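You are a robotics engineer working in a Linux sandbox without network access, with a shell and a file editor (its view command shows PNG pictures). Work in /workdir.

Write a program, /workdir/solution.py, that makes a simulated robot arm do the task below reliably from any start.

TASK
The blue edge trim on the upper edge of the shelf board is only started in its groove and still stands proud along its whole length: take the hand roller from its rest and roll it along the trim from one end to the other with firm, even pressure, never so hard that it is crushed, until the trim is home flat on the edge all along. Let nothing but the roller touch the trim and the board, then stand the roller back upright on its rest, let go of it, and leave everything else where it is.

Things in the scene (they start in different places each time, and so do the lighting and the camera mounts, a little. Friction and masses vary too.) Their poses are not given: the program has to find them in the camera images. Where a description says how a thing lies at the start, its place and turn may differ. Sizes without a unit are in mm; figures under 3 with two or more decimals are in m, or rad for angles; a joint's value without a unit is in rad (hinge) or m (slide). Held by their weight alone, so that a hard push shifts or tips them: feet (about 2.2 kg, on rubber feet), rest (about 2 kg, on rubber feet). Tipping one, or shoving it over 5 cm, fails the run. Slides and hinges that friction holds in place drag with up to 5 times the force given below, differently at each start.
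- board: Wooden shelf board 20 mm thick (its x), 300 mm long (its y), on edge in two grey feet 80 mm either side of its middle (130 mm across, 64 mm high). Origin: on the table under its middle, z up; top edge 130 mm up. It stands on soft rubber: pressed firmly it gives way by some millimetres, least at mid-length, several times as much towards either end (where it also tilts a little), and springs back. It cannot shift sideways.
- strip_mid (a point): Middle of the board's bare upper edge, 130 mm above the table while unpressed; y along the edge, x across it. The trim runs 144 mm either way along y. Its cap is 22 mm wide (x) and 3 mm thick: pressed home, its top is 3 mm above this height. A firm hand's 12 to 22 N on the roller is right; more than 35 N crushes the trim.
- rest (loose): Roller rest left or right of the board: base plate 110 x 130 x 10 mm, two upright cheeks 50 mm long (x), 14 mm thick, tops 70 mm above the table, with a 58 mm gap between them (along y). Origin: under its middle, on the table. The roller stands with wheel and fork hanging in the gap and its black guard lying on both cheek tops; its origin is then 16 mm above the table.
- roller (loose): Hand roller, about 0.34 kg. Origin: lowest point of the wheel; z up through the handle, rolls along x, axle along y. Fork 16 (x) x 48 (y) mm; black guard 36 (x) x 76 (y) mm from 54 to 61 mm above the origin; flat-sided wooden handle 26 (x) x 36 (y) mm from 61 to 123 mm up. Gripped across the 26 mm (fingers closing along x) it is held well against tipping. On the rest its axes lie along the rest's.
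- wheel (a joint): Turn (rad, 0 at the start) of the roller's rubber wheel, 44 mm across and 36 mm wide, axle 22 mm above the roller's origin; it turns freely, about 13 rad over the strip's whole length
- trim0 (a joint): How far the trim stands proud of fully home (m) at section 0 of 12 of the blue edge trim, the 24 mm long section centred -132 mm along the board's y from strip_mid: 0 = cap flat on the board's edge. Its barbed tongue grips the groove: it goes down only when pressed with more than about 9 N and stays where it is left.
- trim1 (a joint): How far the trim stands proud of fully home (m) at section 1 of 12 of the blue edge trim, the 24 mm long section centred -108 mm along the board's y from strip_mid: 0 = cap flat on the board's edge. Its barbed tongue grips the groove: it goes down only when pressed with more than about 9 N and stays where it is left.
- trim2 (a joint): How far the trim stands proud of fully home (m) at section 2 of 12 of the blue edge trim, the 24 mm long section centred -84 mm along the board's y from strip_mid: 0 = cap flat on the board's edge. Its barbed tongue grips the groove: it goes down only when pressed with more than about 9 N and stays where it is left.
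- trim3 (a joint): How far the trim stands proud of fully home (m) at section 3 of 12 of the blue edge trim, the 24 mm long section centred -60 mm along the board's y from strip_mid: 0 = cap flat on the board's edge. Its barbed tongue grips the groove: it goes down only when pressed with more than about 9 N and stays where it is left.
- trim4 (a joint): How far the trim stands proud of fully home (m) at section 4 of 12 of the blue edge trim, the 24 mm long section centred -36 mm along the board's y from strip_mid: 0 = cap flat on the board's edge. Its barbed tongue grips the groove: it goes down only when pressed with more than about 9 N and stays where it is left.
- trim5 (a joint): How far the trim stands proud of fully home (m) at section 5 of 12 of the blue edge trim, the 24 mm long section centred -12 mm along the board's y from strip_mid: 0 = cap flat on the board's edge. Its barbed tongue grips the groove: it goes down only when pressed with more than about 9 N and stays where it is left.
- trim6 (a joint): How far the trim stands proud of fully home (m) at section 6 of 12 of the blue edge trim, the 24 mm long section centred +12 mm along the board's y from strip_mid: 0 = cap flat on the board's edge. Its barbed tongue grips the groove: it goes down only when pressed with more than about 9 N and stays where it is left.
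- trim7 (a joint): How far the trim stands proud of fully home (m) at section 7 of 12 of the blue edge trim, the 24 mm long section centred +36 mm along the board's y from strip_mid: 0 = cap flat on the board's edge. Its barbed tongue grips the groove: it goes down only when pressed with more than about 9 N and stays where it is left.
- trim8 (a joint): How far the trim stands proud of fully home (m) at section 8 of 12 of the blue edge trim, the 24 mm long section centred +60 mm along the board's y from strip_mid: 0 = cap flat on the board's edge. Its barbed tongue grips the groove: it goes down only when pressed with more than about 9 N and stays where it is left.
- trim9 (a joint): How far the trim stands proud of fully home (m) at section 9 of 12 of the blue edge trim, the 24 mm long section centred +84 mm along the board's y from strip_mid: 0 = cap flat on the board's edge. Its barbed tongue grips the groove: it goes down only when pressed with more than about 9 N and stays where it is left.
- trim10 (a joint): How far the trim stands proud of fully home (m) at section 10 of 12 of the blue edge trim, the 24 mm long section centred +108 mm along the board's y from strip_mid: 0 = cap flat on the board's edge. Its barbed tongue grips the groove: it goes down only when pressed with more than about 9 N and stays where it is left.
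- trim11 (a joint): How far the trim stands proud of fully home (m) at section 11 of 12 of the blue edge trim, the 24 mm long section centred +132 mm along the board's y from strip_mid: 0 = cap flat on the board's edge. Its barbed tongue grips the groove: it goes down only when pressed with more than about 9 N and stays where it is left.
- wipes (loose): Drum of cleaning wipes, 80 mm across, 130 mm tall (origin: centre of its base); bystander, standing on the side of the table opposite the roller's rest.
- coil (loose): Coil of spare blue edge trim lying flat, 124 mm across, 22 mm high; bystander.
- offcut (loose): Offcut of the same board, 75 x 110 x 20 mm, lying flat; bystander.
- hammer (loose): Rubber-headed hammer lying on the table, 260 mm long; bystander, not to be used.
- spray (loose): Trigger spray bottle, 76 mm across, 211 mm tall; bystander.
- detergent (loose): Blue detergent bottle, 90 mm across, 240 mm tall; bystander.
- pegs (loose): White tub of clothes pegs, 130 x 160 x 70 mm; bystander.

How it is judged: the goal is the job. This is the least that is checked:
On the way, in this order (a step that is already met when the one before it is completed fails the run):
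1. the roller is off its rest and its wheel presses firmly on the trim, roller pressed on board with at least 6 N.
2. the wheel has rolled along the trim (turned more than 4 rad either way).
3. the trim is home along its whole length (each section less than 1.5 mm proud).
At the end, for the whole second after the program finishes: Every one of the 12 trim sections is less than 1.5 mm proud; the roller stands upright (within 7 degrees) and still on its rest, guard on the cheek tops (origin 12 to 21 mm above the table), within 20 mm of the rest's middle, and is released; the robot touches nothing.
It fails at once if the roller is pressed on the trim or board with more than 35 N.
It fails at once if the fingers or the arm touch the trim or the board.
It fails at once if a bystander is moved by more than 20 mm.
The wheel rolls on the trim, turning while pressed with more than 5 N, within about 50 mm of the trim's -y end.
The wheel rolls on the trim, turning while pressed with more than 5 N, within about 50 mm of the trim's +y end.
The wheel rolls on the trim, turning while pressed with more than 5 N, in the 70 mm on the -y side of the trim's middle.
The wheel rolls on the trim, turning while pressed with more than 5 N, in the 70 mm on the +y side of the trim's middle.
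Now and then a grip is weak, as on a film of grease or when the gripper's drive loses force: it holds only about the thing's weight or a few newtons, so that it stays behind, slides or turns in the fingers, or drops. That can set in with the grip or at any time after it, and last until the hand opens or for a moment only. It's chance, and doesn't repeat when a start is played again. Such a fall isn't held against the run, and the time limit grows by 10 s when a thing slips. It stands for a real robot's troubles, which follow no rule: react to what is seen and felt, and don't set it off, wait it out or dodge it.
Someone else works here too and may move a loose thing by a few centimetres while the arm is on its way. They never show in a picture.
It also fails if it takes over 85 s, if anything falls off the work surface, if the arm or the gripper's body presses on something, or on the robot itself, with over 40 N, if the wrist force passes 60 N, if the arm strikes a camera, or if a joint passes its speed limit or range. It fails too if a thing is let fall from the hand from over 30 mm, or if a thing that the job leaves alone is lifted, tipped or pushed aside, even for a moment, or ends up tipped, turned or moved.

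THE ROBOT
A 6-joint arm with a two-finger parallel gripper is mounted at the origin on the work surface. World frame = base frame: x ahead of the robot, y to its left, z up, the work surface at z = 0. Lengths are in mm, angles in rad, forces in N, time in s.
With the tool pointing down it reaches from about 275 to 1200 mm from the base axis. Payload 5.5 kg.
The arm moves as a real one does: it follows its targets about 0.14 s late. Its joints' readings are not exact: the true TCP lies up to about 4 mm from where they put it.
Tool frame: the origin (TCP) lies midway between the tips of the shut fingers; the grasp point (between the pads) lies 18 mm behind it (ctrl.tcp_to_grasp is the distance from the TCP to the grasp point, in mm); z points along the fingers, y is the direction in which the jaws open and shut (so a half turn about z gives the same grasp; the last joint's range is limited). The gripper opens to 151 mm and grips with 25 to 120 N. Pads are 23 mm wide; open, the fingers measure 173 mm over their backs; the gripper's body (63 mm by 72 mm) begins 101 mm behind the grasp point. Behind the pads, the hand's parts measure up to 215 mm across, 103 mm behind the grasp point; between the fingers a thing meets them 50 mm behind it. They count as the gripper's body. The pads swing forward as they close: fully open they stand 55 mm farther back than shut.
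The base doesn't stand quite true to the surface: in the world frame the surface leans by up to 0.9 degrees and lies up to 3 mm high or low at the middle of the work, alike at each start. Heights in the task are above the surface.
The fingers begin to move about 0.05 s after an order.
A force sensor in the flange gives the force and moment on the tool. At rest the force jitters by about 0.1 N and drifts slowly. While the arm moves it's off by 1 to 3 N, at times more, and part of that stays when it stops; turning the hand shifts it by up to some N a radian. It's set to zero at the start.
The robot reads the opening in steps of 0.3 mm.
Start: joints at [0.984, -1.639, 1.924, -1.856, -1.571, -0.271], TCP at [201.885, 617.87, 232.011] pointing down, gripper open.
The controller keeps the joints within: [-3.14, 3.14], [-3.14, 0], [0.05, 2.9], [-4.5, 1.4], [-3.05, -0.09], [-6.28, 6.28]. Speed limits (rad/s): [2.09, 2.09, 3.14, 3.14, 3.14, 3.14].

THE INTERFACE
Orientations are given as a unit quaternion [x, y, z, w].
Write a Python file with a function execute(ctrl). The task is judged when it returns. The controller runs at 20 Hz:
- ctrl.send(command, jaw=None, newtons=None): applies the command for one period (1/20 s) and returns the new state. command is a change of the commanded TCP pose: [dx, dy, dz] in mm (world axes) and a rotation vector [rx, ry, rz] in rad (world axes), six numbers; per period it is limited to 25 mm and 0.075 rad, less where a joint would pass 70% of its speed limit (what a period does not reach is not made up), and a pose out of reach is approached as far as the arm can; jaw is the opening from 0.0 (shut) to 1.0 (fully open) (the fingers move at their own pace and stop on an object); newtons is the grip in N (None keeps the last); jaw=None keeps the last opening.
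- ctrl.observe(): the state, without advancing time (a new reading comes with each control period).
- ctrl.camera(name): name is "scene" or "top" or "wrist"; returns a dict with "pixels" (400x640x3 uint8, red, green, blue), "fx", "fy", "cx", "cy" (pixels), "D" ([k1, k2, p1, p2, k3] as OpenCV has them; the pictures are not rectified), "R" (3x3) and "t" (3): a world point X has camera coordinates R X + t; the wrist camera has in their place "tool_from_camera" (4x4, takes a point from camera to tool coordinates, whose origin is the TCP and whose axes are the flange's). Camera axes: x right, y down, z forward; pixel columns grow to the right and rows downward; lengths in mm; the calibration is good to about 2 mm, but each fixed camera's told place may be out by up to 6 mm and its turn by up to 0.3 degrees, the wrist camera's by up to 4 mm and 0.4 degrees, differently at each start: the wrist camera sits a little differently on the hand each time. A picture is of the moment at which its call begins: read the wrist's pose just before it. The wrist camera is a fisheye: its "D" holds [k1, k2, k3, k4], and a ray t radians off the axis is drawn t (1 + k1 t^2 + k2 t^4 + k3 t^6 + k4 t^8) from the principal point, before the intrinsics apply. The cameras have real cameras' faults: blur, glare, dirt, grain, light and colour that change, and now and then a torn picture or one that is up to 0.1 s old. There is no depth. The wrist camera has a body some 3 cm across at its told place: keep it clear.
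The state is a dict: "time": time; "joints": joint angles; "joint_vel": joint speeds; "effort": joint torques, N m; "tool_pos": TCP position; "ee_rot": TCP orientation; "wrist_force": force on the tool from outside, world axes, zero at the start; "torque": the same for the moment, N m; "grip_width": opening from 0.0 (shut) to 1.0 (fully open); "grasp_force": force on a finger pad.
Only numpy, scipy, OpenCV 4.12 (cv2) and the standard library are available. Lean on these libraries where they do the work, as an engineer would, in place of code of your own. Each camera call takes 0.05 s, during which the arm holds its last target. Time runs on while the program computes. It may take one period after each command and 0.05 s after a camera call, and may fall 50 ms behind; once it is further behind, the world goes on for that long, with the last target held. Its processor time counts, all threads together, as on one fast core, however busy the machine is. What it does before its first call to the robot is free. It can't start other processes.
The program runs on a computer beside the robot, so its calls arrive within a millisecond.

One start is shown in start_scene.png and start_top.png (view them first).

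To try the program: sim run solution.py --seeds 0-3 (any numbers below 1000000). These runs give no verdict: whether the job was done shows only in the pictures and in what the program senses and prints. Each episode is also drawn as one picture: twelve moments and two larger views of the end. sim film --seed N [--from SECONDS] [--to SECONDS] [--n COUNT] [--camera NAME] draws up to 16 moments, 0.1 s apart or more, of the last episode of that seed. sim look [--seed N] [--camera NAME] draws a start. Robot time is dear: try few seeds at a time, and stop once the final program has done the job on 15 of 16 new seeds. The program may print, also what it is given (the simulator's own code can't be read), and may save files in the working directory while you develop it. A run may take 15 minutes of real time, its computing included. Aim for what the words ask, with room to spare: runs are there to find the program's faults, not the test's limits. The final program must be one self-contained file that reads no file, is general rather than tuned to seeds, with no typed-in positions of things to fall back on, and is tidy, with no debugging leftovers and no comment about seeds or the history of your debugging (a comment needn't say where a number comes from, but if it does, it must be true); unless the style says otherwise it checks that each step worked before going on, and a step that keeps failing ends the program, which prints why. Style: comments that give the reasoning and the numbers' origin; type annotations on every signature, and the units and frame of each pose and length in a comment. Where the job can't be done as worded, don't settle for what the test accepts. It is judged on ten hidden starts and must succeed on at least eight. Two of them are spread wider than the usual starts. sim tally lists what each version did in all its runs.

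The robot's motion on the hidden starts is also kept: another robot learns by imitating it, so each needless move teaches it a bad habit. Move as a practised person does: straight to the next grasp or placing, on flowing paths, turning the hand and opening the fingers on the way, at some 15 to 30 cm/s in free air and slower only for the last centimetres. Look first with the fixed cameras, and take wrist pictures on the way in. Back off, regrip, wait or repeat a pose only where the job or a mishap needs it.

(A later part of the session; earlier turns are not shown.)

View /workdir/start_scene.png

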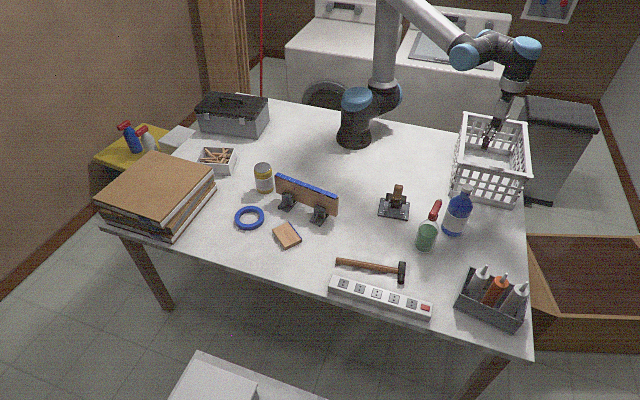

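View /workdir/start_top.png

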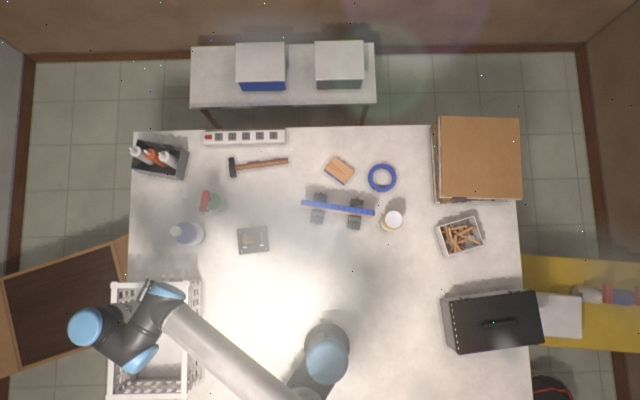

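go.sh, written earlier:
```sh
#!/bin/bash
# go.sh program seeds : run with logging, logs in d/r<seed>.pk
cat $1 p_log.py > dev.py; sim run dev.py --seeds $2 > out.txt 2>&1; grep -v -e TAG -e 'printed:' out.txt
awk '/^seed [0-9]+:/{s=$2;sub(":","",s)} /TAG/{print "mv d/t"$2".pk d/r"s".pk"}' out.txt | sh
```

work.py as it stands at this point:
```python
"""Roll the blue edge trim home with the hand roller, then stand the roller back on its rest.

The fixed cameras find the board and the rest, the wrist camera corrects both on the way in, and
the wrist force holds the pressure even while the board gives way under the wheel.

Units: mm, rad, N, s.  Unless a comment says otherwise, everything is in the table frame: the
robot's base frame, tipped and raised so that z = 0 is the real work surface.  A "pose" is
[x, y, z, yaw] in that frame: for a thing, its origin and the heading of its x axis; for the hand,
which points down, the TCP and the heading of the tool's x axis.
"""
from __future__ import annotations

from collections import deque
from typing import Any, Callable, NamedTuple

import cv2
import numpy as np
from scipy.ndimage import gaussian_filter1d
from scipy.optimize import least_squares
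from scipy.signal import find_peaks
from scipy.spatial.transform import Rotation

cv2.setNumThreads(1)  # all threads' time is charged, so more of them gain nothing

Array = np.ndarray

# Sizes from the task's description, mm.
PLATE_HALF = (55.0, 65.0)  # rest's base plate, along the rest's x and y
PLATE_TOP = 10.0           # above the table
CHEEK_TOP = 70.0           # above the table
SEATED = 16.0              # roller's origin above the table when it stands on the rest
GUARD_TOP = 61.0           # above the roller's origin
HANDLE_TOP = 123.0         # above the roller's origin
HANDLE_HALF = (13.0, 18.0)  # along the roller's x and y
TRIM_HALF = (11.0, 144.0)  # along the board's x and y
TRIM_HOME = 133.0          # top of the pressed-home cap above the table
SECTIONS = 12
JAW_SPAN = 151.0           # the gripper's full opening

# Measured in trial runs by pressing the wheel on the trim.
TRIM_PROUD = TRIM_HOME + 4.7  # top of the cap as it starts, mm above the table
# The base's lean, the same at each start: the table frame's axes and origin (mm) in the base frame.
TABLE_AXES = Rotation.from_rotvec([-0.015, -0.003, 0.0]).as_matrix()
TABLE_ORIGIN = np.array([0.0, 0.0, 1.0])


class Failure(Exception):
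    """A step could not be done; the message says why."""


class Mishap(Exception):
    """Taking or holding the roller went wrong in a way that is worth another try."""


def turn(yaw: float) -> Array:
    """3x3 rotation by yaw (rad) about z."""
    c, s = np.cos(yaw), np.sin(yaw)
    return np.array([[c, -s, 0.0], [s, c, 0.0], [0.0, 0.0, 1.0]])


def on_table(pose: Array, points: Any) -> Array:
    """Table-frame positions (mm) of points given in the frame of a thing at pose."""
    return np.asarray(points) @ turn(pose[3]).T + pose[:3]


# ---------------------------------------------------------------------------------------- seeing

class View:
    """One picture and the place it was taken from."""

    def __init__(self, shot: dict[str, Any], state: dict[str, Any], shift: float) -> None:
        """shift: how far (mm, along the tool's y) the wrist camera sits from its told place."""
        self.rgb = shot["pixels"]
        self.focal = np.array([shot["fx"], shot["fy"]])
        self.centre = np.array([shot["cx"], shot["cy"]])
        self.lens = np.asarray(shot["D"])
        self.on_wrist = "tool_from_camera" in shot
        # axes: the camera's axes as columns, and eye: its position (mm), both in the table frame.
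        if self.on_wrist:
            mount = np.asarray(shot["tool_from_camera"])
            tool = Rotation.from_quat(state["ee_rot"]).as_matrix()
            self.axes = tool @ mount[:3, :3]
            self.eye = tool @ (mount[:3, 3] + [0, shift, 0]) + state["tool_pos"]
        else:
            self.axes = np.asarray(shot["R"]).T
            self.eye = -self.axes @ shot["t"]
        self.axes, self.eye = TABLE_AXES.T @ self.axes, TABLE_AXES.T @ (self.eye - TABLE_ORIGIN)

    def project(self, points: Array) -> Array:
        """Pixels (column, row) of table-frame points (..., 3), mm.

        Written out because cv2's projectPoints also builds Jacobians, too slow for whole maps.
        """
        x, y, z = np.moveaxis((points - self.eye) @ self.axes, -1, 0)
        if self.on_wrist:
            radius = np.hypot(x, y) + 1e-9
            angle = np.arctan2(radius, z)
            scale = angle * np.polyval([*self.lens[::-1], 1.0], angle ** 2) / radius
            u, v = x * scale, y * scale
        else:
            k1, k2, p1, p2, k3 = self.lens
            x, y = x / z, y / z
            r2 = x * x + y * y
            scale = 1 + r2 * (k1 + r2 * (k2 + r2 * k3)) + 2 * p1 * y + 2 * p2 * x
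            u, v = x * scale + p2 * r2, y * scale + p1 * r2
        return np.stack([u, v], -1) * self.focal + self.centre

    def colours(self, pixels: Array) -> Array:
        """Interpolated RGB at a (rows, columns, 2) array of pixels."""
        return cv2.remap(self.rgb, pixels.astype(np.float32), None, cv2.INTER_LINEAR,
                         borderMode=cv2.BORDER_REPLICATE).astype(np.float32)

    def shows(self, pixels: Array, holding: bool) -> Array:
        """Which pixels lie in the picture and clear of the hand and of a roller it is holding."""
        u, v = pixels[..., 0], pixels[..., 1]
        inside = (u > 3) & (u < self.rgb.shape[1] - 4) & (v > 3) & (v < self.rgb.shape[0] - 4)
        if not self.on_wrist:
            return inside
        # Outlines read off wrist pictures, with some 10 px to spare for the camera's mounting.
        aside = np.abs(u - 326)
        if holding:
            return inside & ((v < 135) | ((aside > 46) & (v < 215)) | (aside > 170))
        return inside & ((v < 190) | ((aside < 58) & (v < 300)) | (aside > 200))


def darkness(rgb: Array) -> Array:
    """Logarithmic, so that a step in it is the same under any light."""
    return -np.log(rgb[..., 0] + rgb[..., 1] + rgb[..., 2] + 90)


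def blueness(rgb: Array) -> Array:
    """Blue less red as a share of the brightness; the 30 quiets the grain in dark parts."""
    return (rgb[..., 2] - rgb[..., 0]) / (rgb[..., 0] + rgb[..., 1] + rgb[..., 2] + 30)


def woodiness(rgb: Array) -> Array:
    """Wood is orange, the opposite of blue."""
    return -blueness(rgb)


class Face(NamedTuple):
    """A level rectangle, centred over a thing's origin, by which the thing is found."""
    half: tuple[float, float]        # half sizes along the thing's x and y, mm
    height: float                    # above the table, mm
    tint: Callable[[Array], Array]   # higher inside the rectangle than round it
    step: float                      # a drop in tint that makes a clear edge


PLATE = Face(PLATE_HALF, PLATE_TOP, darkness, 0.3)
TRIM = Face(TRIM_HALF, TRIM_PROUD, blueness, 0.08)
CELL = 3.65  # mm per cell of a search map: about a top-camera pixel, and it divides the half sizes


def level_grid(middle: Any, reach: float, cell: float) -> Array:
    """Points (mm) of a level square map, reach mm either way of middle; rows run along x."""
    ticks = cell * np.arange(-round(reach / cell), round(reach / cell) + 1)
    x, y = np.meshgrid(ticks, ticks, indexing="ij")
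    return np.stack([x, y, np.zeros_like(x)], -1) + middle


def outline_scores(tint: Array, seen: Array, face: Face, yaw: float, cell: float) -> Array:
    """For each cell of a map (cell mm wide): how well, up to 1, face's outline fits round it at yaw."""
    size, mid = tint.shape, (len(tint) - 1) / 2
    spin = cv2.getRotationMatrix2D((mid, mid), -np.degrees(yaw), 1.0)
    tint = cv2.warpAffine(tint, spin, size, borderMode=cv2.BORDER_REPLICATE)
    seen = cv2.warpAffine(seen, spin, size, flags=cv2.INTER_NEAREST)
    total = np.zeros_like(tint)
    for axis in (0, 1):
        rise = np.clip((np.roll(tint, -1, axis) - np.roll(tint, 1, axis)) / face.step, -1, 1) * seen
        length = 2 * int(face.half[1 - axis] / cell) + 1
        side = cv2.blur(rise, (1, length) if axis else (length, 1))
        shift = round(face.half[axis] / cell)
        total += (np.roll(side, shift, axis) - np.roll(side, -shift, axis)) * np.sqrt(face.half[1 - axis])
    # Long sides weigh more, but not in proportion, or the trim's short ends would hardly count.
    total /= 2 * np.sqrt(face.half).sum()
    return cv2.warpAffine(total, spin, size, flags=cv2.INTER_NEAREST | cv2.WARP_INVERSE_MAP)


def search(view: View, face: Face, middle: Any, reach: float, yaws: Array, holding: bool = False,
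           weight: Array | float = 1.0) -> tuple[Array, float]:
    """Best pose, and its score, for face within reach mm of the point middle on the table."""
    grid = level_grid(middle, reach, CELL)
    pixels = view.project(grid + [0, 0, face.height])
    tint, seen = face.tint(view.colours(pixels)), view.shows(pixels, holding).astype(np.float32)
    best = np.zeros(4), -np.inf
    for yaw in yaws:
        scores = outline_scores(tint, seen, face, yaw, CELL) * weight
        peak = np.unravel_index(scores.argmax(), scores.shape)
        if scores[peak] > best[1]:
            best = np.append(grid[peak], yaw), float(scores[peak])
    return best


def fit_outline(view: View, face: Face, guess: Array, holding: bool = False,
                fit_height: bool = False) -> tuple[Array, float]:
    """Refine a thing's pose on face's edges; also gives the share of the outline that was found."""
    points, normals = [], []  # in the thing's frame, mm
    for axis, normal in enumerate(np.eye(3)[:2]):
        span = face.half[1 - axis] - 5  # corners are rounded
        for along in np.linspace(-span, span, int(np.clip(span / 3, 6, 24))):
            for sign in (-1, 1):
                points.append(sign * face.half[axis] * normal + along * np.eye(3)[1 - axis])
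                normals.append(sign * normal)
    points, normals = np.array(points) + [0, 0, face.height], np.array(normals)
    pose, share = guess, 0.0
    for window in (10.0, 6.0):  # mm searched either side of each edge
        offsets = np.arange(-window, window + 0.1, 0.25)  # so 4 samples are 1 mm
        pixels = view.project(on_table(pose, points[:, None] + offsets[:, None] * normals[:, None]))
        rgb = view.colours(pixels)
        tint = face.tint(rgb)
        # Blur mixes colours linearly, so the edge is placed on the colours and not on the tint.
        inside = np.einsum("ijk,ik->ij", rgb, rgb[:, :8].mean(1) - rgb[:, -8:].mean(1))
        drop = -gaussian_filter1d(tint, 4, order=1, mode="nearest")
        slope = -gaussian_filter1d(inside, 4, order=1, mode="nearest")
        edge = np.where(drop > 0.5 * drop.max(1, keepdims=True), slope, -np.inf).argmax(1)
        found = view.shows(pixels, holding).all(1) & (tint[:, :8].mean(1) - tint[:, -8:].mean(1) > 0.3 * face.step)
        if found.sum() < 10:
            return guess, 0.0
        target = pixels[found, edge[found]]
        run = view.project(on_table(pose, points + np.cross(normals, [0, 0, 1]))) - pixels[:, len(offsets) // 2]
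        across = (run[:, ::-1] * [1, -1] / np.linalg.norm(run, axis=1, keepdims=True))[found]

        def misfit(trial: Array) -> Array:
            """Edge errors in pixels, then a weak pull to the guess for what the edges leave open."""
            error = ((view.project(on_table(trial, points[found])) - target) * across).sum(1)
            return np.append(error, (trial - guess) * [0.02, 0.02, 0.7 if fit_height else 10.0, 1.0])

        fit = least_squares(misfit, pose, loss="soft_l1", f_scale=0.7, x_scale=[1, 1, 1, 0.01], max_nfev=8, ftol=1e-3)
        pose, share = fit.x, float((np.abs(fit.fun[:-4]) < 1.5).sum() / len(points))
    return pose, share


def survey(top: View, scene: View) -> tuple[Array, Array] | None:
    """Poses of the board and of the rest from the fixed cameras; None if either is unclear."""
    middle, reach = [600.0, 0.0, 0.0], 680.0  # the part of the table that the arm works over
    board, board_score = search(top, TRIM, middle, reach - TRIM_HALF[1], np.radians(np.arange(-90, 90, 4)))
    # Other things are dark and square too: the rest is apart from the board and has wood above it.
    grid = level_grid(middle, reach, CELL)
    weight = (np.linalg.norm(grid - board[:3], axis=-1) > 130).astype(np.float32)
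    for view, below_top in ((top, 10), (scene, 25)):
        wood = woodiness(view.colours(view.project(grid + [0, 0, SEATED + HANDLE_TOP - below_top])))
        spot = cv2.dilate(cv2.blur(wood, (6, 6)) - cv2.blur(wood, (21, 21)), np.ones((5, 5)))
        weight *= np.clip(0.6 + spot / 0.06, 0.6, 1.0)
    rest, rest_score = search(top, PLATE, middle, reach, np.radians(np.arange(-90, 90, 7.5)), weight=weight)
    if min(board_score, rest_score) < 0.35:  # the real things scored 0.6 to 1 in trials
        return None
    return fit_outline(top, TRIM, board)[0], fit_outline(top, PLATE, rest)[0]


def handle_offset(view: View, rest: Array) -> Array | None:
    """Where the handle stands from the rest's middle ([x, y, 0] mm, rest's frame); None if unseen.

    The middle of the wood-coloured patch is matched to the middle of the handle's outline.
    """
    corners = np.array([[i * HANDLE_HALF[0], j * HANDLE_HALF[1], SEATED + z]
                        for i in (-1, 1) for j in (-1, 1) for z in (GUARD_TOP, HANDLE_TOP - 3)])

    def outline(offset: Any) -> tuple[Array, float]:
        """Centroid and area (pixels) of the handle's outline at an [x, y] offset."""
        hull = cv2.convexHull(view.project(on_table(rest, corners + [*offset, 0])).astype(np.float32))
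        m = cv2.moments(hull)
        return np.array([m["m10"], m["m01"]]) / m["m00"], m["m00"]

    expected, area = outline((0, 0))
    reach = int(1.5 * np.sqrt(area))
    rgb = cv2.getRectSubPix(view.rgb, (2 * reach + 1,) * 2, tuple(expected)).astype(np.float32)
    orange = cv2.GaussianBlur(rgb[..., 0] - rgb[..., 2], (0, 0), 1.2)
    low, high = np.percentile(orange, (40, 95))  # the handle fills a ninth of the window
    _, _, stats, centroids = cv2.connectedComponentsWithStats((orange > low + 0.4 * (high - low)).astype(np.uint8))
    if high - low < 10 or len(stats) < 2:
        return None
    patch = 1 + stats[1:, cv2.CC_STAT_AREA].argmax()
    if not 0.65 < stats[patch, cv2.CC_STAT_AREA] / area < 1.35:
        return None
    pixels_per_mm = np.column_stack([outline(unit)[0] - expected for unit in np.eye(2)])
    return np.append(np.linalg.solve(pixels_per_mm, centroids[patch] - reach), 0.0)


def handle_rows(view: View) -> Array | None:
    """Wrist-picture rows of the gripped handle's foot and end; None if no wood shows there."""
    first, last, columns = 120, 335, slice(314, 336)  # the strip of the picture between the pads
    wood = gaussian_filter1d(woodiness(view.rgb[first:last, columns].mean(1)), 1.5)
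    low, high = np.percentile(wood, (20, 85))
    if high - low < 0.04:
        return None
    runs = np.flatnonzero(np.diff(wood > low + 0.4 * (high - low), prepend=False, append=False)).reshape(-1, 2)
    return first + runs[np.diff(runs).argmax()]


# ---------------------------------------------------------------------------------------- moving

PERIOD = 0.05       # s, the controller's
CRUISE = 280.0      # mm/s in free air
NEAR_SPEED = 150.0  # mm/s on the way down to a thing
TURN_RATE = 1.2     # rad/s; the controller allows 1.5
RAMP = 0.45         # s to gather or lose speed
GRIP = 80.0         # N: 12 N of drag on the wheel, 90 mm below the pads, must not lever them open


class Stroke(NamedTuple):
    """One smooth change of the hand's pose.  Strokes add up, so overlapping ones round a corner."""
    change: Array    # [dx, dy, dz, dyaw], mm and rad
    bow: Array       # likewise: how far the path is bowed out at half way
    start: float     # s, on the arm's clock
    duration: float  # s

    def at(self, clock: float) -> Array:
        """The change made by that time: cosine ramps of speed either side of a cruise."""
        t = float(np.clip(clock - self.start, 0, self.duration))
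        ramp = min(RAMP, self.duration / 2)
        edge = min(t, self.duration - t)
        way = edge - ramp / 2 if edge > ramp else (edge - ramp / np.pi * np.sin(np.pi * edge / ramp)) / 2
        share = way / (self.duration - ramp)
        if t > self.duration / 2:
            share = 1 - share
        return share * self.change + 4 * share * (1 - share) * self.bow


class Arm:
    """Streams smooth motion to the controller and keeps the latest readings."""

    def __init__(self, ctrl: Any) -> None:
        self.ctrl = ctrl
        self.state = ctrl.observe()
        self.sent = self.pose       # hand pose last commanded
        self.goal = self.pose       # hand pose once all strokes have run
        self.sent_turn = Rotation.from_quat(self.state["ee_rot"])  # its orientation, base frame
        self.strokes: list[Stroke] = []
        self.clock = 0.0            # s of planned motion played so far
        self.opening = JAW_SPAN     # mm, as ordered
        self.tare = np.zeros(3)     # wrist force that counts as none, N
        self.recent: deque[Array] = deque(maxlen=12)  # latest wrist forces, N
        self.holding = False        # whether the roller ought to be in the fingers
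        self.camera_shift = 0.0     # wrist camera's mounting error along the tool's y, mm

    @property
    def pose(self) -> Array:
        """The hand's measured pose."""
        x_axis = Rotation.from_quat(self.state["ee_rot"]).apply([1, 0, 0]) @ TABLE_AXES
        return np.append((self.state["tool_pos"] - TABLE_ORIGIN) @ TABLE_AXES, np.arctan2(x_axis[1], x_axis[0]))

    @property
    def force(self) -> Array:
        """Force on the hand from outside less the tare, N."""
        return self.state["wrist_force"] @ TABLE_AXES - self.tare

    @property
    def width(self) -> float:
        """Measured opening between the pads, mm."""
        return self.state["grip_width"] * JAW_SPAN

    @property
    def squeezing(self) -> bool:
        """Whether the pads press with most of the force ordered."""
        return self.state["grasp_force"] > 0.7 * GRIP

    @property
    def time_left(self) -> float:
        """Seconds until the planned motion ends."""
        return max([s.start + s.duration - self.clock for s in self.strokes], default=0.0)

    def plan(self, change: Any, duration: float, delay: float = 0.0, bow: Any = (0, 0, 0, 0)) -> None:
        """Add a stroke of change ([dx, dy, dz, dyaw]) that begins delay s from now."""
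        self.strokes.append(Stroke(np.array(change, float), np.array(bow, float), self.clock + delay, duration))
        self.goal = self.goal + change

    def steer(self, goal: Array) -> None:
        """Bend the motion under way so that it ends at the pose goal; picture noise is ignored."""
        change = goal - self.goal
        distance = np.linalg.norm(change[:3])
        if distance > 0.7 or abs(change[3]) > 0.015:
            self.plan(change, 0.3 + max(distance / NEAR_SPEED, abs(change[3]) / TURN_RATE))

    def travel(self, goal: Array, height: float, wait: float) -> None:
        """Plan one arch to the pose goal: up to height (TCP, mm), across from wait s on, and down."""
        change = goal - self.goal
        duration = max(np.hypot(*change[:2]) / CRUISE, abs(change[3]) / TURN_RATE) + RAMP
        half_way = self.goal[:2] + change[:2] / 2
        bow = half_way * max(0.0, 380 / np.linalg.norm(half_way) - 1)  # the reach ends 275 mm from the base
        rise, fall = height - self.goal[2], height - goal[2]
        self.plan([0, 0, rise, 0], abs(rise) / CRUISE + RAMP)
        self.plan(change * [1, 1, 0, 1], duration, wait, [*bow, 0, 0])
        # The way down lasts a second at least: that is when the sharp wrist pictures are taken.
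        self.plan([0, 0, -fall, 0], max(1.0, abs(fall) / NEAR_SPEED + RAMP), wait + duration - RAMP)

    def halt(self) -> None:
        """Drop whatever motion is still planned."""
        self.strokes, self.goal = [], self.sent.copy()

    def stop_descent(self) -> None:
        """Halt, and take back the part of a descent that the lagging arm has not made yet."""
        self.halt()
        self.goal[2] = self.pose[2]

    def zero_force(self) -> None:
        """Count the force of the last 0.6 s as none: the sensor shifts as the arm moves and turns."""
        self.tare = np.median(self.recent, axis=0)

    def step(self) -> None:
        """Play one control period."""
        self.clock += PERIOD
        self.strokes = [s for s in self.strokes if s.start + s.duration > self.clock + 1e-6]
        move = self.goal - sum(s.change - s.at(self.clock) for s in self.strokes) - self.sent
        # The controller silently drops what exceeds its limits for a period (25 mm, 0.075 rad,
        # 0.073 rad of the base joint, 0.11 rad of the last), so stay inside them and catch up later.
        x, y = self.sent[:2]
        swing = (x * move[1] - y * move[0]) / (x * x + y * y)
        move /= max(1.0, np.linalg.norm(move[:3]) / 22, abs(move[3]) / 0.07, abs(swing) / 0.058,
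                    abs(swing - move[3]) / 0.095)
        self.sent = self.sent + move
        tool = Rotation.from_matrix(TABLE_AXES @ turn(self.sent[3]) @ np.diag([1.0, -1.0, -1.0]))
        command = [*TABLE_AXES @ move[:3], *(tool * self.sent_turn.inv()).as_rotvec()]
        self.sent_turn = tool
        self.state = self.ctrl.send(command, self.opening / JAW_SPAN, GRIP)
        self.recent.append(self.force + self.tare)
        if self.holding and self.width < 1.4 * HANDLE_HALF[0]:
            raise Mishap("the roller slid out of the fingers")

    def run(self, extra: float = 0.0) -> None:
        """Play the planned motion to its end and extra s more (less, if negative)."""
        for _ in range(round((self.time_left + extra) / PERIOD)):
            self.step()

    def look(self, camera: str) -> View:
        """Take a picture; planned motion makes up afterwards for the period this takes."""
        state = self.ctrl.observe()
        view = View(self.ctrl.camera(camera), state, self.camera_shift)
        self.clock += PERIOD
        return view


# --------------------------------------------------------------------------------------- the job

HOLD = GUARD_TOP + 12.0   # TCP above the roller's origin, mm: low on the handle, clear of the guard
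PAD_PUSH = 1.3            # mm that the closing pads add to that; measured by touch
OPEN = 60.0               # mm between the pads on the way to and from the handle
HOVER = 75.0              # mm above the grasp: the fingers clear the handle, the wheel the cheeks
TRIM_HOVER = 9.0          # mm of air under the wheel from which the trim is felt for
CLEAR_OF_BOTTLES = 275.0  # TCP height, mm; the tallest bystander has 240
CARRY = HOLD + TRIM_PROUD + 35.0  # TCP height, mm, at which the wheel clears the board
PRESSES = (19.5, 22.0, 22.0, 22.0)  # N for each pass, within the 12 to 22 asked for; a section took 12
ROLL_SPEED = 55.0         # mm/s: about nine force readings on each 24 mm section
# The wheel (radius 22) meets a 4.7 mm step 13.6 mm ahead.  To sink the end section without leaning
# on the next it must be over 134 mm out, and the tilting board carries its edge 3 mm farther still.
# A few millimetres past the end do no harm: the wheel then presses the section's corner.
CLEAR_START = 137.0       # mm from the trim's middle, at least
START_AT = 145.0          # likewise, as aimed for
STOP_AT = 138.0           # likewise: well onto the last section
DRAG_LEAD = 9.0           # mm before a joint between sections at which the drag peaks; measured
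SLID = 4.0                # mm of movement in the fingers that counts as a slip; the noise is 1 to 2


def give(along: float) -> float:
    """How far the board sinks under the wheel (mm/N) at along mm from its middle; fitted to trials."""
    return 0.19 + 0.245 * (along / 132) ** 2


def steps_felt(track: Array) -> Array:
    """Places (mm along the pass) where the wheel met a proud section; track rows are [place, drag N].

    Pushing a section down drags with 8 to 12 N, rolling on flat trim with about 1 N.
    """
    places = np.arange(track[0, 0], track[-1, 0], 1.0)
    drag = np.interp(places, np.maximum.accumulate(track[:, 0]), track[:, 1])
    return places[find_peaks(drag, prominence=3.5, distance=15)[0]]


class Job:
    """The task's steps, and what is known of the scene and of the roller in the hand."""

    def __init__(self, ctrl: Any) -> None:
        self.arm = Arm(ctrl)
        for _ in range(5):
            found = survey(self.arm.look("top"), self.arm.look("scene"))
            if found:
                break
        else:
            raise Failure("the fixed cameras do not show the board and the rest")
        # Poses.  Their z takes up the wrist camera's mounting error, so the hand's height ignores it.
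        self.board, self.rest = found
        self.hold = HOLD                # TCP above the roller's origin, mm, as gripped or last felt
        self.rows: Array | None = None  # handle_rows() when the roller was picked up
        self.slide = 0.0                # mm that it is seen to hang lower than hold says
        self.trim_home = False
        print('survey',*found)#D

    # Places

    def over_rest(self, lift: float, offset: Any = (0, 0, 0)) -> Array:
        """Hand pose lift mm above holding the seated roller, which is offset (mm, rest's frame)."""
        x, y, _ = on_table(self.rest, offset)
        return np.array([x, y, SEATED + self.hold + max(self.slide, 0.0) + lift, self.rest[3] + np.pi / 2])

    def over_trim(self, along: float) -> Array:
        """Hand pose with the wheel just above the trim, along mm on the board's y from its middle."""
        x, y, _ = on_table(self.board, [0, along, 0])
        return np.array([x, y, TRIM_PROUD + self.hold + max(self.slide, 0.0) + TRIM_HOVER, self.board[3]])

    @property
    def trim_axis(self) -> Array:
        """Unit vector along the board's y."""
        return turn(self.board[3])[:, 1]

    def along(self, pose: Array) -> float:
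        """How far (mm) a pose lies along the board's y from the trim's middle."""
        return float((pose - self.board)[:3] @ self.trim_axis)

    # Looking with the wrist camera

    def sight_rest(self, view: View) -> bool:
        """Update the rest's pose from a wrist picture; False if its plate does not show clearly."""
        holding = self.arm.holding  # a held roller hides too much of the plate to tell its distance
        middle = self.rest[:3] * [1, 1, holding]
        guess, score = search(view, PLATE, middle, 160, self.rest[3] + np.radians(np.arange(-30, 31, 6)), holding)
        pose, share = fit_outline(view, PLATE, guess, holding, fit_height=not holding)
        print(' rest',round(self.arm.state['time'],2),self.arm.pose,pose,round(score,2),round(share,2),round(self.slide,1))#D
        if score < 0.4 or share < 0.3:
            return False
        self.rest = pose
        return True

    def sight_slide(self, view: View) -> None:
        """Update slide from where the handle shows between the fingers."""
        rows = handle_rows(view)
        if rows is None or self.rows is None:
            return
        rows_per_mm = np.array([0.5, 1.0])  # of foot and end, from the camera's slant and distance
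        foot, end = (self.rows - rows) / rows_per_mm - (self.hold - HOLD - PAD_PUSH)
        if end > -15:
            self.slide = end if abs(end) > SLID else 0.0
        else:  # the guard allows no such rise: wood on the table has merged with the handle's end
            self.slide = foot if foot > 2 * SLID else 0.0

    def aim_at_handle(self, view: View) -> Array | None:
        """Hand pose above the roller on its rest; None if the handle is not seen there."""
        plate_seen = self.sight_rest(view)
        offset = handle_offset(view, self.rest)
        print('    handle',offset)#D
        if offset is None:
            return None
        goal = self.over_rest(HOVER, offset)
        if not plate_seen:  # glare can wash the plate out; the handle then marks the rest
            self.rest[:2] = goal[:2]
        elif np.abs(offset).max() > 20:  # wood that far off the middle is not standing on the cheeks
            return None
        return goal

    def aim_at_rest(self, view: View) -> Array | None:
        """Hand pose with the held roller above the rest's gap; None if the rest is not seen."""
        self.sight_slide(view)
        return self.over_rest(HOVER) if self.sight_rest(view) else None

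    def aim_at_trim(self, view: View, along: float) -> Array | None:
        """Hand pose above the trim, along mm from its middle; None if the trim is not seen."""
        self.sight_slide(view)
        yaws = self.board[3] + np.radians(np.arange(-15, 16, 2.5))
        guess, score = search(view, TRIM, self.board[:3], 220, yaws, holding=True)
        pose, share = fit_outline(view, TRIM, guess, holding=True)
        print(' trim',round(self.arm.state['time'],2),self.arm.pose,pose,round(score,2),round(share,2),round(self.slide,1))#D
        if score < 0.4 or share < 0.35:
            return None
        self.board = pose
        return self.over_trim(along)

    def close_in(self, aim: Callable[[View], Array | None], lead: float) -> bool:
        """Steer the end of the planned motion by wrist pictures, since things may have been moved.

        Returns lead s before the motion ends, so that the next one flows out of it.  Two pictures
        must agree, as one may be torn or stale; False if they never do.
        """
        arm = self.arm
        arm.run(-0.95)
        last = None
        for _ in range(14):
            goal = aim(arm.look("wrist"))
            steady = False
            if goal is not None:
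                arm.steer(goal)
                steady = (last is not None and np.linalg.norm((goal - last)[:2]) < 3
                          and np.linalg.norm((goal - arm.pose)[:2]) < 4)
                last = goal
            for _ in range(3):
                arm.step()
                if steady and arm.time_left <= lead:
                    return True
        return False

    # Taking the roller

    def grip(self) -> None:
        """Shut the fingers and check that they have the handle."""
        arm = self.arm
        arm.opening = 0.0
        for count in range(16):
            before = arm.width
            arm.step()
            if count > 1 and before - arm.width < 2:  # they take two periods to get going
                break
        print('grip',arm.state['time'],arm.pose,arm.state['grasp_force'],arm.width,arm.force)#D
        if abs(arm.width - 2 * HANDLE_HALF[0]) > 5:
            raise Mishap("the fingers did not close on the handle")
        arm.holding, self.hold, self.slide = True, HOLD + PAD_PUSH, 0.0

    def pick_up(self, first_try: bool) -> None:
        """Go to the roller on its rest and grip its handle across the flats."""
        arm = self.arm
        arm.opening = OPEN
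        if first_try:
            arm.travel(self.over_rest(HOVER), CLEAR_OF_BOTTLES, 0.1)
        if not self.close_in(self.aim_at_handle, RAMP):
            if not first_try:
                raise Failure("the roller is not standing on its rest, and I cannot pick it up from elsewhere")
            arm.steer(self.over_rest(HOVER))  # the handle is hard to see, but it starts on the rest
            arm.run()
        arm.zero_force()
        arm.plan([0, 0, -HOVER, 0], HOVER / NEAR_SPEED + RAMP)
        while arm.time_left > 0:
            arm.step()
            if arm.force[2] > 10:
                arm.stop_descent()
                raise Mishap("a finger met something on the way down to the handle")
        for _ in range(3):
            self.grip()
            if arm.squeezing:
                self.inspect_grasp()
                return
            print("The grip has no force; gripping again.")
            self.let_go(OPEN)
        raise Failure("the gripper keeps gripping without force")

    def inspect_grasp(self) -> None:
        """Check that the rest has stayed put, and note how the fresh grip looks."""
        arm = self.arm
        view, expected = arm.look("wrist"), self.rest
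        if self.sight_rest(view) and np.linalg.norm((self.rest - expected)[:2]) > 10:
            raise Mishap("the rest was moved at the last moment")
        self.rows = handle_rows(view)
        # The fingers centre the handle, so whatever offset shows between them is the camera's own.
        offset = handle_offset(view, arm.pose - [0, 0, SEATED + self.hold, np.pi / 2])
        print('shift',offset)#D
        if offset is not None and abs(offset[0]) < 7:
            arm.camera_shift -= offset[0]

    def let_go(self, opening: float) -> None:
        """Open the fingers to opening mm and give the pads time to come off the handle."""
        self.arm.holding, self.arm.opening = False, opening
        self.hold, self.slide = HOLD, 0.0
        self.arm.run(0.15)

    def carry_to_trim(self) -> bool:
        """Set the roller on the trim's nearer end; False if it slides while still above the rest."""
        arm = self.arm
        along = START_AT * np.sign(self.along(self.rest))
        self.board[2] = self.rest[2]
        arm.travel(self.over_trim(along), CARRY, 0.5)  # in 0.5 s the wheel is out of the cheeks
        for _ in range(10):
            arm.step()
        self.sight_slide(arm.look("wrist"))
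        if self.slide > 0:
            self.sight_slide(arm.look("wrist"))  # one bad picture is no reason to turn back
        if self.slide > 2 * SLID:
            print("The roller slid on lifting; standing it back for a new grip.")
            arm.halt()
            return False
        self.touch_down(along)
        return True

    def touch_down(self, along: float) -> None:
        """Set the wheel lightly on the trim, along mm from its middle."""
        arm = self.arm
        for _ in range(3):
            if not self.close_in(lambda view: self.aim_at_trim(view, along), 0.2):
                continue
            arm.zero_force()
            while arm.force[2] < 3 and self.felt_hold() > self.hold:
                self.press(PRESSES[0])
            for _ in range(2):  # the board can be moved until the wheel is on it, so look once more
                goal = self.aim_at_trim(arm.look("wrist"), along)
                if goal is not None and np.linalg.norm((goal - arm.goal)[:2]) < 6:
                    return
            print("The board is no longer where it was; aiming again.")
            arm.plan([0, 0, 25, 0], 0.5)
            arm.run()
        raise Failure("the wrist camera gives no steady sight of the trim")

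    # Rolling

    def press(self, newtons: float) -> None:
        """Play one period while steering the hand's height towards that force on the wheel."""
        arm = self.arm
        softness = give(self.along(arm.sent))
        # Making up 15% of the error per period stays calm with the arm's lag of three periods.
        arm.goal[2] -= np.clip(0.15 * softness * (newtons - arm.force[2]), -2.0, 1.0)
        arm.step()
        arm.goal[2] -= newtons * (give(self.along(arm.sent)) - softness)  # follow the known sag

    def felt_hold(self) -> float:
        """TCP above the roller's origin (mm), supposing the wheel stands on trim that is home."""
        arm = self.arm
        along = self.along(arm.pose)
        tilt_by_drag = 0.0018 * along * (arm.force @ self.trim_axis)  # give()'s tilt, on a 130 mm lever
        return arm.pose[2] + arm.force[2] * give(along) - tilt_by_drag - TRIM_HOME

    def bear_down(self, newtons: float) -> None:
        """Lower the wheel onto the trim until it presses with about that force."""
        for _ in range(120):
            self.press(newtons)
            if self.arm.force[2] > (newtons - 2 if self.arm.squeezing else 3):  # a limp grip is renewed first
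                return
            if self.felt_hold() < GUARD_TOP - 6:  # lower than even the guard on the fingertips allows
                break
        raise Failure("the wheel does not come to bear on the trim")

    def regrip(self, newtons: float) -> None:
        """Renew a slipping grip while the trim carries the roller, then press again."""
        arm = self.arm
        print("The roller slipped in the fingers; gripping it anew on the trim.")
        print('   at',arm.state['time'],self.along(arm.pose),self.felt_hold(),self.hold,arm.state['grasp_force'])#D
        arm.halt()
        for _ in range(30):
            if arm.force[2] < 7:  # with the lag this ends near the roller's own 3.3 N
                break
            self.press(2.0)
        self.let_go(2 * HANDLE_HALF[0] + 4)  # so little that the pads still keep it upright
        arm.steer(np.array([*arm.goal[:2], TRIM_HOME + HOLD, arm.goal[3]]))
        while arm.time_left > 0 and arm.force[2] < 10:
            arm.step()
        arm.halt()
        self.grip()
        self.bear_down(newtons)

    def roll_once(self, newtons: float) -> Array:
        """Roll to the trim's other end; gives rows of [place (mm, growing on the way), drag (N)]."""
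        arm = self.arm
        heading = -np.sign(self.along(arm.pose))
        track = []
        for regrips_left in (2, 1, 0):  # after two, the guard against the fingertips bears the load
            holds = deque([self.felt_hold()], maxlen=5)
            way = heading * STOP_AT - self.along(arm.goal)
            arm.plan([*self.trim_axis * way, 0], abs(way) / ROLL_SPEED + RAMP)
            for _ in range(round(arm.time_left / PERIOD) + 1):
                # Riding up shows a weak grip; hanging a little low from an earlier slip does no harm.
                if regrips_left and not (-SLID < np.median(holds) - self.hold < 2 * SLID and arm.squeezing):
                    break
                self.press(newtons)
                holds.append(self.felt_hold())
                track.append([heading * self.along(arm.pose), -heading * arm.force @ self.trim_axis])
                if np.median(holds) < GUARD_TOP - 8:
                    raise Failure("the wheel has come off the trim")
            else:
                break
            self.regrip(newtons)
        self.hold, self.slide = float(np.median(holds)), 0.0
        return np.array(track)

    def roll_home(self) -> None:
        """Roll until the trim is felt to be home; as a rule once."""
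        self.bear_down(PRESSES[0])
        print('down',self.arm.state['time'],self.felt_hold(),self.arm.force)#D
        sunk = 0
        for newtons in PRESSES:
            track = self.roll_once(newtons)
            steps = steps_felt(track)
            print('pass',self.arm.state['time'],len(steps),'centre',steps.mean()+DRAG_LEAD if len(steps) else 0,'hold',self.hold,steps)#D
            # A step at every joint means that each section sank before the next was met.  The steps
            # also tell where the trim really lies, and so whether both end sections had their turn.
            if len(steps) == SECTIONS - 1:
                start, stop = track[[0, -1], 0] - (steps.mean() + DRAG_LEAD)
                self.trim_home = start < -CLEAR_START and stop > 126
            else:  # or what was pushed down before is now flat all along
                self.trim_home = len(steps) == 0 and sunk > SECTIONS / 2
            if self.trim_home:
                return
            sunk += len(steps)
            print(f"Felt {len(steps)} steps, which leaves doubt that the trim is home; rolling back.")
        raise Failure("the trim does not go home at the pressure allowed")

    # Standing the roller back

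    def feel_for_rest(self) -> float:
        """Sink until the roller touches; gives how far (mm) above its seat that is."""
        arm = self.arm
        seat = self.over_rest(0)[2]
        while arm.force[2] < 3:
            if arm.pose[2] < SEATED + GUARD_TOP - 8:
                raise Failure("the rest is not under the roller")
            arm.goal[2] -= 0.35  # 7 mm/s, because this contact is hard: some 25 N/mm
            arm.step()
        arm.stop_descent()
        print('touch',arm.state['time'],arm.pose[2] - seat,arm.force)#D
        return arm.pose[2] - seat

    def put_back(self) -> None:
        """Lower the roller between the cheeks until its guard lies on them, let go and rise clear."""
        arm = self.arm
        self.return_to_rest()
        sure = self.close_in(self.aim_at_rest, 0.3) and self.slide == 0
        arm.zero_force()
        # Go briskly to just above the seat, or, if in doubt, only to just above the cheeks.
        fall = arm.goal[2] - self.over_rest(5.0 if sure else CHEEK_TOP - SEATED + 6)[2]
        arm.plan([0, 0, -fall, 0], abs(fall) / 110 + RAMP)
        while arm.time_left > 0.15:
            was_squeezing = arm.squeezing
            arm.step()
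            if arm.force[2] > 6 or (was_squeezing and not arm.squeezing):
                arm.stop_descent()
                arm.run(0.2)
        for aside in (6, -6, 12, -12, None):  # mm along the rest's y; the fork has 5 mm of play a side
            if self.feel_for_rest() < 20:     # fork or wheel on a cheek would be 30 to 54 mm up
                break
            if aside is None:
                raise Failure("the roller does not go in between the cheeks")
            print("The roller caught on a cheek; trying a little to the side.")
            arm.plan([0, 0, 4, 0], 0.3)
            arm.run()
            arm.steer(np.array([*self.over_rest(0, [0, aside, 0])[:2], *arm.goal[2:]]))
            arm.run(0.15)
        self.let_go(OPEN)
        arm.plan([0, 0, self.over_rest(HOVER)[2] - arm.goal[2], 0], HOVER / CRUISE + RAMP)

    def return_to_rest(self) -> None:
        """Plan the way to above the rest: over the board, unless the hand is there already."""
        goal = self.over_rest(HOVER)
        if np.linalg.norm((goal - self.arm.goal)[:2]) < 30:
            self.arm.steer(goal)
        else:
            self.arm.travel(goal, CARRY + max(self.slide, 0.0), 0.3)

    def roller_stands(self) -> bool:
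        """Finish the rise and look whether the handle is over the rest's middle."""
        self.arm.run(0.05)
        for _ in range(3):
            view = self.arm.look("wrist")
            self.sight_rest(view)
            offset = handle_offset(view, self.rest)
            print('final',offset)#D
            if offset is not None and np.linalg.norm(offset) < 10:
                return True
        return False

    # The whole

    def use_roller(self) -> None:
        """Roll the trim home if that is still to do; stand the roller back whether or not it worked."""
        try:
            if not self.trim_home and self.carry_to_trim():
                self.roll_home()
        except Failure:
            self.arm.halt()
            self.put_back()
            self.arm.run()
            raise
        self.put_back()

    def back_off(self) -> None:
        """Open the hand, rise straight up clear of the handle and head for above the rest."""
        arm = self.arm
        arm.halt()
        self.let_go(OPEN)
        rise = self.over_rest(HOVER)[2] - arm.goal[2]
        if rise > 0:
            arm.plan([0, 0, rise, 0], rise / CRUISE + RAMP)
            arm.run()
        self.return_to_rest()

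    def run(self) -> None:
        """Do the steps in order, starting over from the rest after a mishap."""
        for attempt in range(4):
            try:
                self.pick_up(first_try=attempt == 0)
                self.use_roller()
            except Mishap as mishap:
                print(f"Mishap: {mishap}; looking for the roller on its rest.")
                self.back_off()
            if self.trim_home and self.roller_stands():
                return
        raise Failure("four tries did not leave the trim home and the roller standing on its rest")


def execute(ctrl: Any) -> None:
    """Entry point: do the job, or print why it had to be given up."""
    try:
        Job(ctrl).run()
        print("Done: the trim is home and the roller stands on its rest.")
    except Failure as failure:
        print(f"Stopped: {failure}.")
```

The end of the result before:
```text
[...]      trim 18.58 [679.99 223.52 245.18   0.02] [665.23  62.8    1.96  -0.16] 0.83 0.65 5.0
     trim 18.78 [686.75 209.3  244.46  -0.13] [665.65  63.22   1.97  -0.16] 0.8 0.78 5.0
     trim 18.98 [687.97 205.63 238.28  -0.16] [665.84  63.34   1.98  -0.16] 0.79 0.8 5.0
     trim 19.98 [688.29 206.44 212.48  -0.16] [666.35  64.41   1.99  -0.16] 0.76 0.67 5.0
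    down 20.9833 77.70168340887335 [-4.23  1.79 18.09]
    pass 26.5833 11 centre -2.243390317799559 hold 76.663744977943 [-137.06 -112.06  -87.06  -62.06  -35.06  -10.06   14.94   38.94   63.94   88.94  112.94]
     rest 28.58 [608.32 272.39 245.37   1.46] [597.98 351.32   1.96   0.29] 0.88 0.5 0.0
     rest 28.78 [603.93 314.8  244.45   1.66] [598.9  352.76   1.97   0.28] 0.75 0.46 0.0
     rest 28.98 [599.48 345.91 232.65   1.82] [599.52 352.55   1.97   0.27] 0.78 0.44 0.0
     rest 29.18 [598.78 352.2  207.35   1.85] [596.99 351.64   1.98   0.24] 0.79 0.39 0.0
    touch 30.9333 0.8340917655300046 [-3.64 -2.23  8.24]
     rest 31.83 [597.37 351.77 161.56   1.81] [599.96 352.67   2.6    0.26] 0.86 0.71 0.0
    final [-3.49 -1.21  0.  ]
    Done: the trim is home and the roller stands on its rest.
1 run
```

```bash
cd /workdir; python3 - <<'E'
v=open('work.py').read()
def rep(x,y):
    global v
    assert v.count(x)==1,x
    v=v.replace(x,y)
def span(a,b,y): rep(v[v.index(a):v.index(b,v.index(a))],y)
rep("START_AT = 145.0","START_AT = 147.0")
rep("        self.board[2] = self.rest[2]\n","        self.board[2] = self.rest[2] / 2  # about half of that z is the camera's error, half is noise\n")
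rep("        self.trim_home = False\n",'''        self.aside = 0.0                # mm that it sits off the pads' middle, along the tool's x
        self.slipped = False            # whether it has moved in the fingers since it was picked up
        self.askew = False              # whether it has, and looks tipped or shifted sideways
        self.trim_home = False
''')
rep("on_table(self.rest, offset)","on_table(self.rest, np.subtract(offset, [0, self.aside, 0]))")
rep("[0, along, 0])","[-self.aside, along, 0])")
rep('''            self.slide = foot if foot > 2 * SLID else 0.0
''','''            self.slide = foot if foot > 2 * SLID else 0.0
        self.slipped |= self.slide != 0
        self.askew = self.slipped and abs(foot - end) > 7  # they differ so much with the fork 4 mm out
''')
rep('"""Update slide from','"""Update slide and askew from')
rep('''handle")
        for _ in range(3):
            self.grip()
            if arm.squeezing:
''','''handle")
        self.take_hold()

    def take_hold(self) -> None:
        """Grip the seated roller, whose handle is between the open fingers."""
        for _ in range(3):
            self.grip()
            if self.arm.squeezing:
''')
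rep("        self.rows = handle_rows(view)\n","        self.rows, self.slipped, self.askew = handle_rows(view), False, False\n")
rep('''abs(offset[0]) < 7:
            arm.camera_shift -= offset[0]
''','''np.abs(offset).max() < 7:
            arm.camera_shift -= offset[0]
            self.aside = 0.7 * offset[1]  # in trials the remainder was the camera's error in height
'''.replace("in trials the remainder was the camera's error in height","not in full: an error in the camera's height looks the same"))
rep("        arm.opening = OPEN\n        if first_try","        arm.opening, self.aside = OPEN, 0.0\n        if first_try")
rep('''        arm.halt()
        for _ in range(30):''','''        self.slipped = True
        arm.halt()
        for _ in range(30):''')
rep('''    def put_back(self) -> None:
        """Lower the roller between the cheeks until its guard lies on them, let go and rise clear."""''','''    def put_back(self) -> None:
        """Lower the roller between the cheeks until its guard lies on them, and let go."""''')
rep("and self.slide == 0","and not self.askew")
rep('''        fall = arm.goal[2] - self.over_rest(5.0 if sure else CHEEK_TOP - SEATED + 6)[2]
''','''        spare = 9.0 if self.slide else 5.0
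        fall = arm.goal[2] - self.over_rest(spare if sure else spare + CHEEK_TOP - SEATED)[2]
''')
rep('''        self.let_go(OPEN)
        arm.plan([0, 0, self.over_rest(HOVER)[2] - arm.goal[2], 0], HOVER / CRUISE + RAMP)
''','''        self.let_go(OPEN)

    def rise_clear(self) -> None:
        """Lift the open fingers straight up until they are above the handle."""
        rise = self.over_rest(HOVER)[2] - self.arm.goal[2]
        if rise > 0:
            self.arm.plan([0, 0, rise, 0], rise / CRUISE + RAMP)
        self.arm.run(0.05)
''')
rep('''Finish the rise and look whether the handle is over the rest's middle."""
        self.arm.run(0.05)
''','''Look whether the handle is over the rest's middle, as it is only if the roller is upright."""
''')
span("    def use_roller","def execute",'''    def use_roller(self) -> None:
        """Carry the gripped roller to the trim and roll that home, gripping anew if the lift fails."""
        arm = self.arm
        for _ in range(3):
            if self.carry_to_trim():
                self.roll_home()
                return
            self.put_back()
            arm.steer(np.array([*arm.goal[:2], SEATED + HOLD, arm.goal[3]]))
            arm.run()
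            self.take_hold()
        raise Failure("the roller slides in the fingers at every lift")

    def attempt(self, first_try: bool) -> None:
        """Pick the roller up, use it if that is still to do, and stand it back even if that fails."""
        self.pick_up(first_try)
        failure = None
        try:
            if not self.trim_home:
                self.use_roller()
        except Failure as error:
            failure = error
            self.arm.halt()
        self.put_back()
        self.rise_clear()
        if failure:
            raise failure

    def run(self) -> None:
        """Do the job, starting over from the rest after a mishap."""
        for count in range(4):
            try:
                self.attempt(first_try=count == 0)
            except Mishap as mishap:
                print(f"Mishap: {mishap}; looking for the roller on its rest.")
                self.arm.halt()
                self.let_go(OPEN)
                self.rise_clear()
                self.return_to_rest()
                self.arm.run()
            if self.trim_home and self.roller_stands():
                return
        raise Failure("four tries did not leave the trim home and the roller standing on its rest")


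''')
open('work.py','w').write(v)
E
./go.sh work.py 16-27 | grep -v -e '  handle' -e drawn -e '^     rest' -e '^     trim' -e survey -e '^    grip'
```

```text
seed 16: ran (22.88 s, 0.13 s of it while the program computed)
  peaks (forces smoothed over 0.04 s; joint_speed as a share of its limit): {'wrist_N': 23.47, 'joint_speed': 0.36}; upsets: ['feet was moved 20 mm at 6.6 s']
    shift [-0.54  0.58  0.  ]
    The board is no longer where it was; aiming again.
    down 10.3833 74.35643918742838 [-4.6   1.23 17.6 ]
    pass 16.0833 11 centre -6.871374104056622 hold 72.80569479482199 [-141.87 -116.87  -91.87  -64.87  -39.87  -15.87   10.13   34.13   59.13   84.13  109.13]
    touch 20.6333 0.9128144608413322 [-4.52 -1.93 12.72]
    final [-0.5   0.95  0.  ]
    Done: the trim is home and the roller stands on its rest.
seed 17: ran (23.36 s, 0.16 s of it while the program computed)
  peaks (forces smoothed over 0.04 s; joint_speed as a share of its limit): {'wrist_N': 22.3, 'joint_speed': 0.52}
    shift [-0.5 -2.3  0. ]
    down 10.9583 73.63419799346732 [-3.01 -1.93 17.66]
    pass 16.7083 11 centre -5.53497558162228 hold 73.06803947203579 [-139.17 -115.17  -89.17  -64.17  -38.17  -13.17    9.83   36.83   59.83   83.83  108.83]
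    touch 21.1083 0.46624789917623843 [-0.62  4.35  9.16]
    final [-0.15  1.57  0.  ]
    Done: the trim is home and the roller stands on its rest.
seed 18: ran (28.63 s, 0.13 s of it while the program computed)
  peaks (forces smoothed over 0.04 s; joint_speed as a share of its limit): {'wrist_N': 22.91, 'joint_speed': 0.5}
    shift None
    down 13.1833 73.36233357747182 [-4.15 -1.04 17.92]
    pass 18.8333 11 centre 1.286240116070556 hold 74.10367724992835 [-133.9 -108.9  -82.9  -57.9  -31.9   -6.9   18.1   43.1   67.1   92.1  117.1]
    touch 23.4833 -0.15481783517513747 [-3.24  4.35 10.81]
    final None
    final None
    final None
    Stopped: the roller is not standing on its rest, and I cannot pick it up from elsewhere.
seed 19: ran (23.36 s, 0.16 s of it while the program computed)
  peaks (forces smoothed over 0.04 s; joint_speed as a share of its limit): {'wrist_N': 23.84, 'joint_speed': 0.47}
    shift [-1.98  0.51  0.  ]
    down 10.7583 73.63934632472078 [-4.45  0.24 17.88]
    pass 16.4083 11 centre 1.2035325924984788 hold 74.11439446538444 [-133.8 -108.8  -83.8  -56.8  -32.8   -6.8   18.2   42.2   67.2   92.2  117.2]
    touch 21.1083 -0.2874588921817747 [-1.99  2.79  8.27]
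    final [-0.78  2.65  0.  ]
    Done: the trim is home and the roller stands on its rest.
seed 20: ran (24.16 s, 0.16 s of it while the program computed)
  peaks (forces smoothed over 0.04 s; joint_speed as a share of its limit): {'wrist_N': 24.06, 'joint_speed': 0.52}; upsets: ['feet was moved 26 mm at 9.0 s']
    shift [-0.42  0.59  0.  ]
    down 11.6583 73.71968027407635 [-4.15 -0.79 17.82]
    pass 17.3583 11 centre -1.2018674435679024 hold 73.40383660927066 [-136.66 -109.66  -85.66  -60.66  -35.66   -8.66   14.34   41.34   64.34   89.34  115.34]
    touch 21.9083 0.3664737251430097 [-1.16  0.98  3.49]
    final [-0.55  0.75  0.  ]
    Done: the trim is home and the roller stands on its rest.
seed 21: ran (23.07 s, 0.12 s of it while the program computed)
  peaks (forces smoothed over 0.04 s; joint_speed as a share of its limit): {'wrist_N': 22.87, 'joint_speed': 0.49}
    shift [0.54 0.33 0.  ]
    down 10.625 73.30293288029404 [-3.7  -0.45 17.72]
    pass 16.325 11 centre -0.7309971870149123 hold 73.52521265414367 [-135.91 -109.91  -84.91  -57.91  -33.91   -8.91   16.09   41.09   64.09   89.09  114.09]
    touch 20.825 0.0683241938043011 [-0.81  3.45  7.23]
    final [-0.05  0.69  0.  ]
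    Done: the trim is home and the roller stands on its rest.
seed 22: ran (22.56 s, 0.11 s of it while the program computed)
  peaks (forces smoothed over 0.04 s; joint_speed as a share of its limit): {'wrist_N': 23.83, 'joint_speed': 0.56}
    shift [0.98 0.54 0.  ]
    down 10.3583 73.45508050874182 [-3.28 -1.91 17.53]
    pass 16.0583 11 centre -3.043799151889159 hold 73.15580588728344 [-138.5 -111.5  -86.5  -61.5  -36.5  -11.5   13.5   37.5   62.5   87.5  112.5]
    touch 20.3083 0.4703669146456946 [-3.24  4.19  9.54]
    final [-1.75  0.95  0.  ]
    Done: the trim is home and the roller stands on its rest.
seed 23: ran (21.21 s, 0.16 s of it while the program computed)
  peaks (forces smoothed over 0.04 s; joint_speed as a share of its limit): {'wrist_N': 23.03, 'joint_speed': 0.31}; upsets: ['feet was moved 27 mm at 6.3 s']
    shift [ 0.86 -2.2   0.  ]
    down 9.0583 73.44107817428721 [-3.93  2.21 17.81]
    pass 14.6583 11 centre 1.8689719278462 hold 73.2943435807378 [-132.77 -106.77  -81.77  -56.77  -31.77   -6.77   18.23   42.23   68.23   92.23  117.23]
    touch 18.9583 0.34704054598455514 [-1.89 -0.73  5.8 ]
    final [-1.63  3.34  0.  ]
    Done: the trim is home and the roller stands on its rest.
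seed 24: ran (23.06 s, 0.16 s of it while the program computed)
  peaks (forces smoothed over 0.04 s; joint_speed as a share of its limit): {'wrist_N': 22.2, 'joint_speed': 0.26}; upsets: ['feet was moved 35 mm at 6.3 s']
    shift [-3.27  1.67  0.  ]
    The board is no longer where it was; aiming again.
    down 10.5583 74.18689004104596 [-4.24  1.2  17.6 ]
    pass 16.2583 11 centre -4.380763668830298 hold 73.36951146349017 [-139.38 -112.38  -87.38  -62.38  -38.38  -13.38   11.62   36.62   60.62   86.62  110.62]
    touch 20.8083 0.8205074364833536 [-4.91 -2.42 10.51]
    final [-0.16 -1.78  0.  ]
    Done: the trim is home and the roller stands on its rest.
seed 25: ran (21.82 s, 0.12 s of it while the program computed)
  peaks (forces smoothed over 0.04 s; joint_speed as a share of its limit): {'wrist_N': 25.3, 'joint_speed': 0.37}
    shift None
    down 9.225 73.269435520934 [-3.2   2.44 17.57]
    pass 14.825 11 centre 6.812655945257903 hold 74.435914048624 [-128.64 -101.64  -76.64  -51.64  -26.64   -1.64   22.36   48.36   72.36   97.36  122.36]
    touch 19.575 -0.4595045821424151 [-5.36 -2.7  12.7 ]
    final [-3.84  0.93  0.  ]
    Done: the trim is home and the roller stands on its rest.
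seed 26: ran (24.85 s, 0.15 s of it while the program computed)
  peaks (forces smoothed over 0.04 s; joint_speed as a share of its limit): {'wrist_N': 21.98, 'joint_speed': 0.49}
    shift None
    down 9.65 74.52996887422788 [-3.57 -1.57 17.91]
    pass 15.35 11 centre -4.209597720821353 hold 73.6099749294622 [-137.85 -113.85  -87.85  -62.85  -38.85  -12.85   13.15   36.15   61.15   87.15  111.15]
    touch 19.7 0.4081934436188419 [-2.85  3.26  9.62]
    final None
    final None
    final None
    Stopped: the roller is not standing on its rest, and I cannot pick it up from elsewhere.
seed 27: ran (23.68 s, 0.13 s of it while the program computed)
  peaks (forces smoothed over 0.04 s; joint_speed as a share of its limit): {'wrist_N': 21.62, 'joint_speed': 0.29}; upsets: ['feet was moved 32 mm at 6.2 s']
    shift [3.04 2.32 0.  ]
    down 11.2833 73.68938011696531 [-4.24  1.56 17.89]
    pass 16.8833 11 centre -2.387014467838128 hold 72.99236980200757 [-136.48 -110.48  -85.48  -61.48  -36.48  -11.48   13.52   38.52   63.52   88.52  112.52]
    touch 21.4333 0.4721517350550499 [-4.19 -2.23 10.46]
    final [ 0.12 -0.18  0.  ]
    Done: the trim is home and the roller stands on its rest.
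12 run
```

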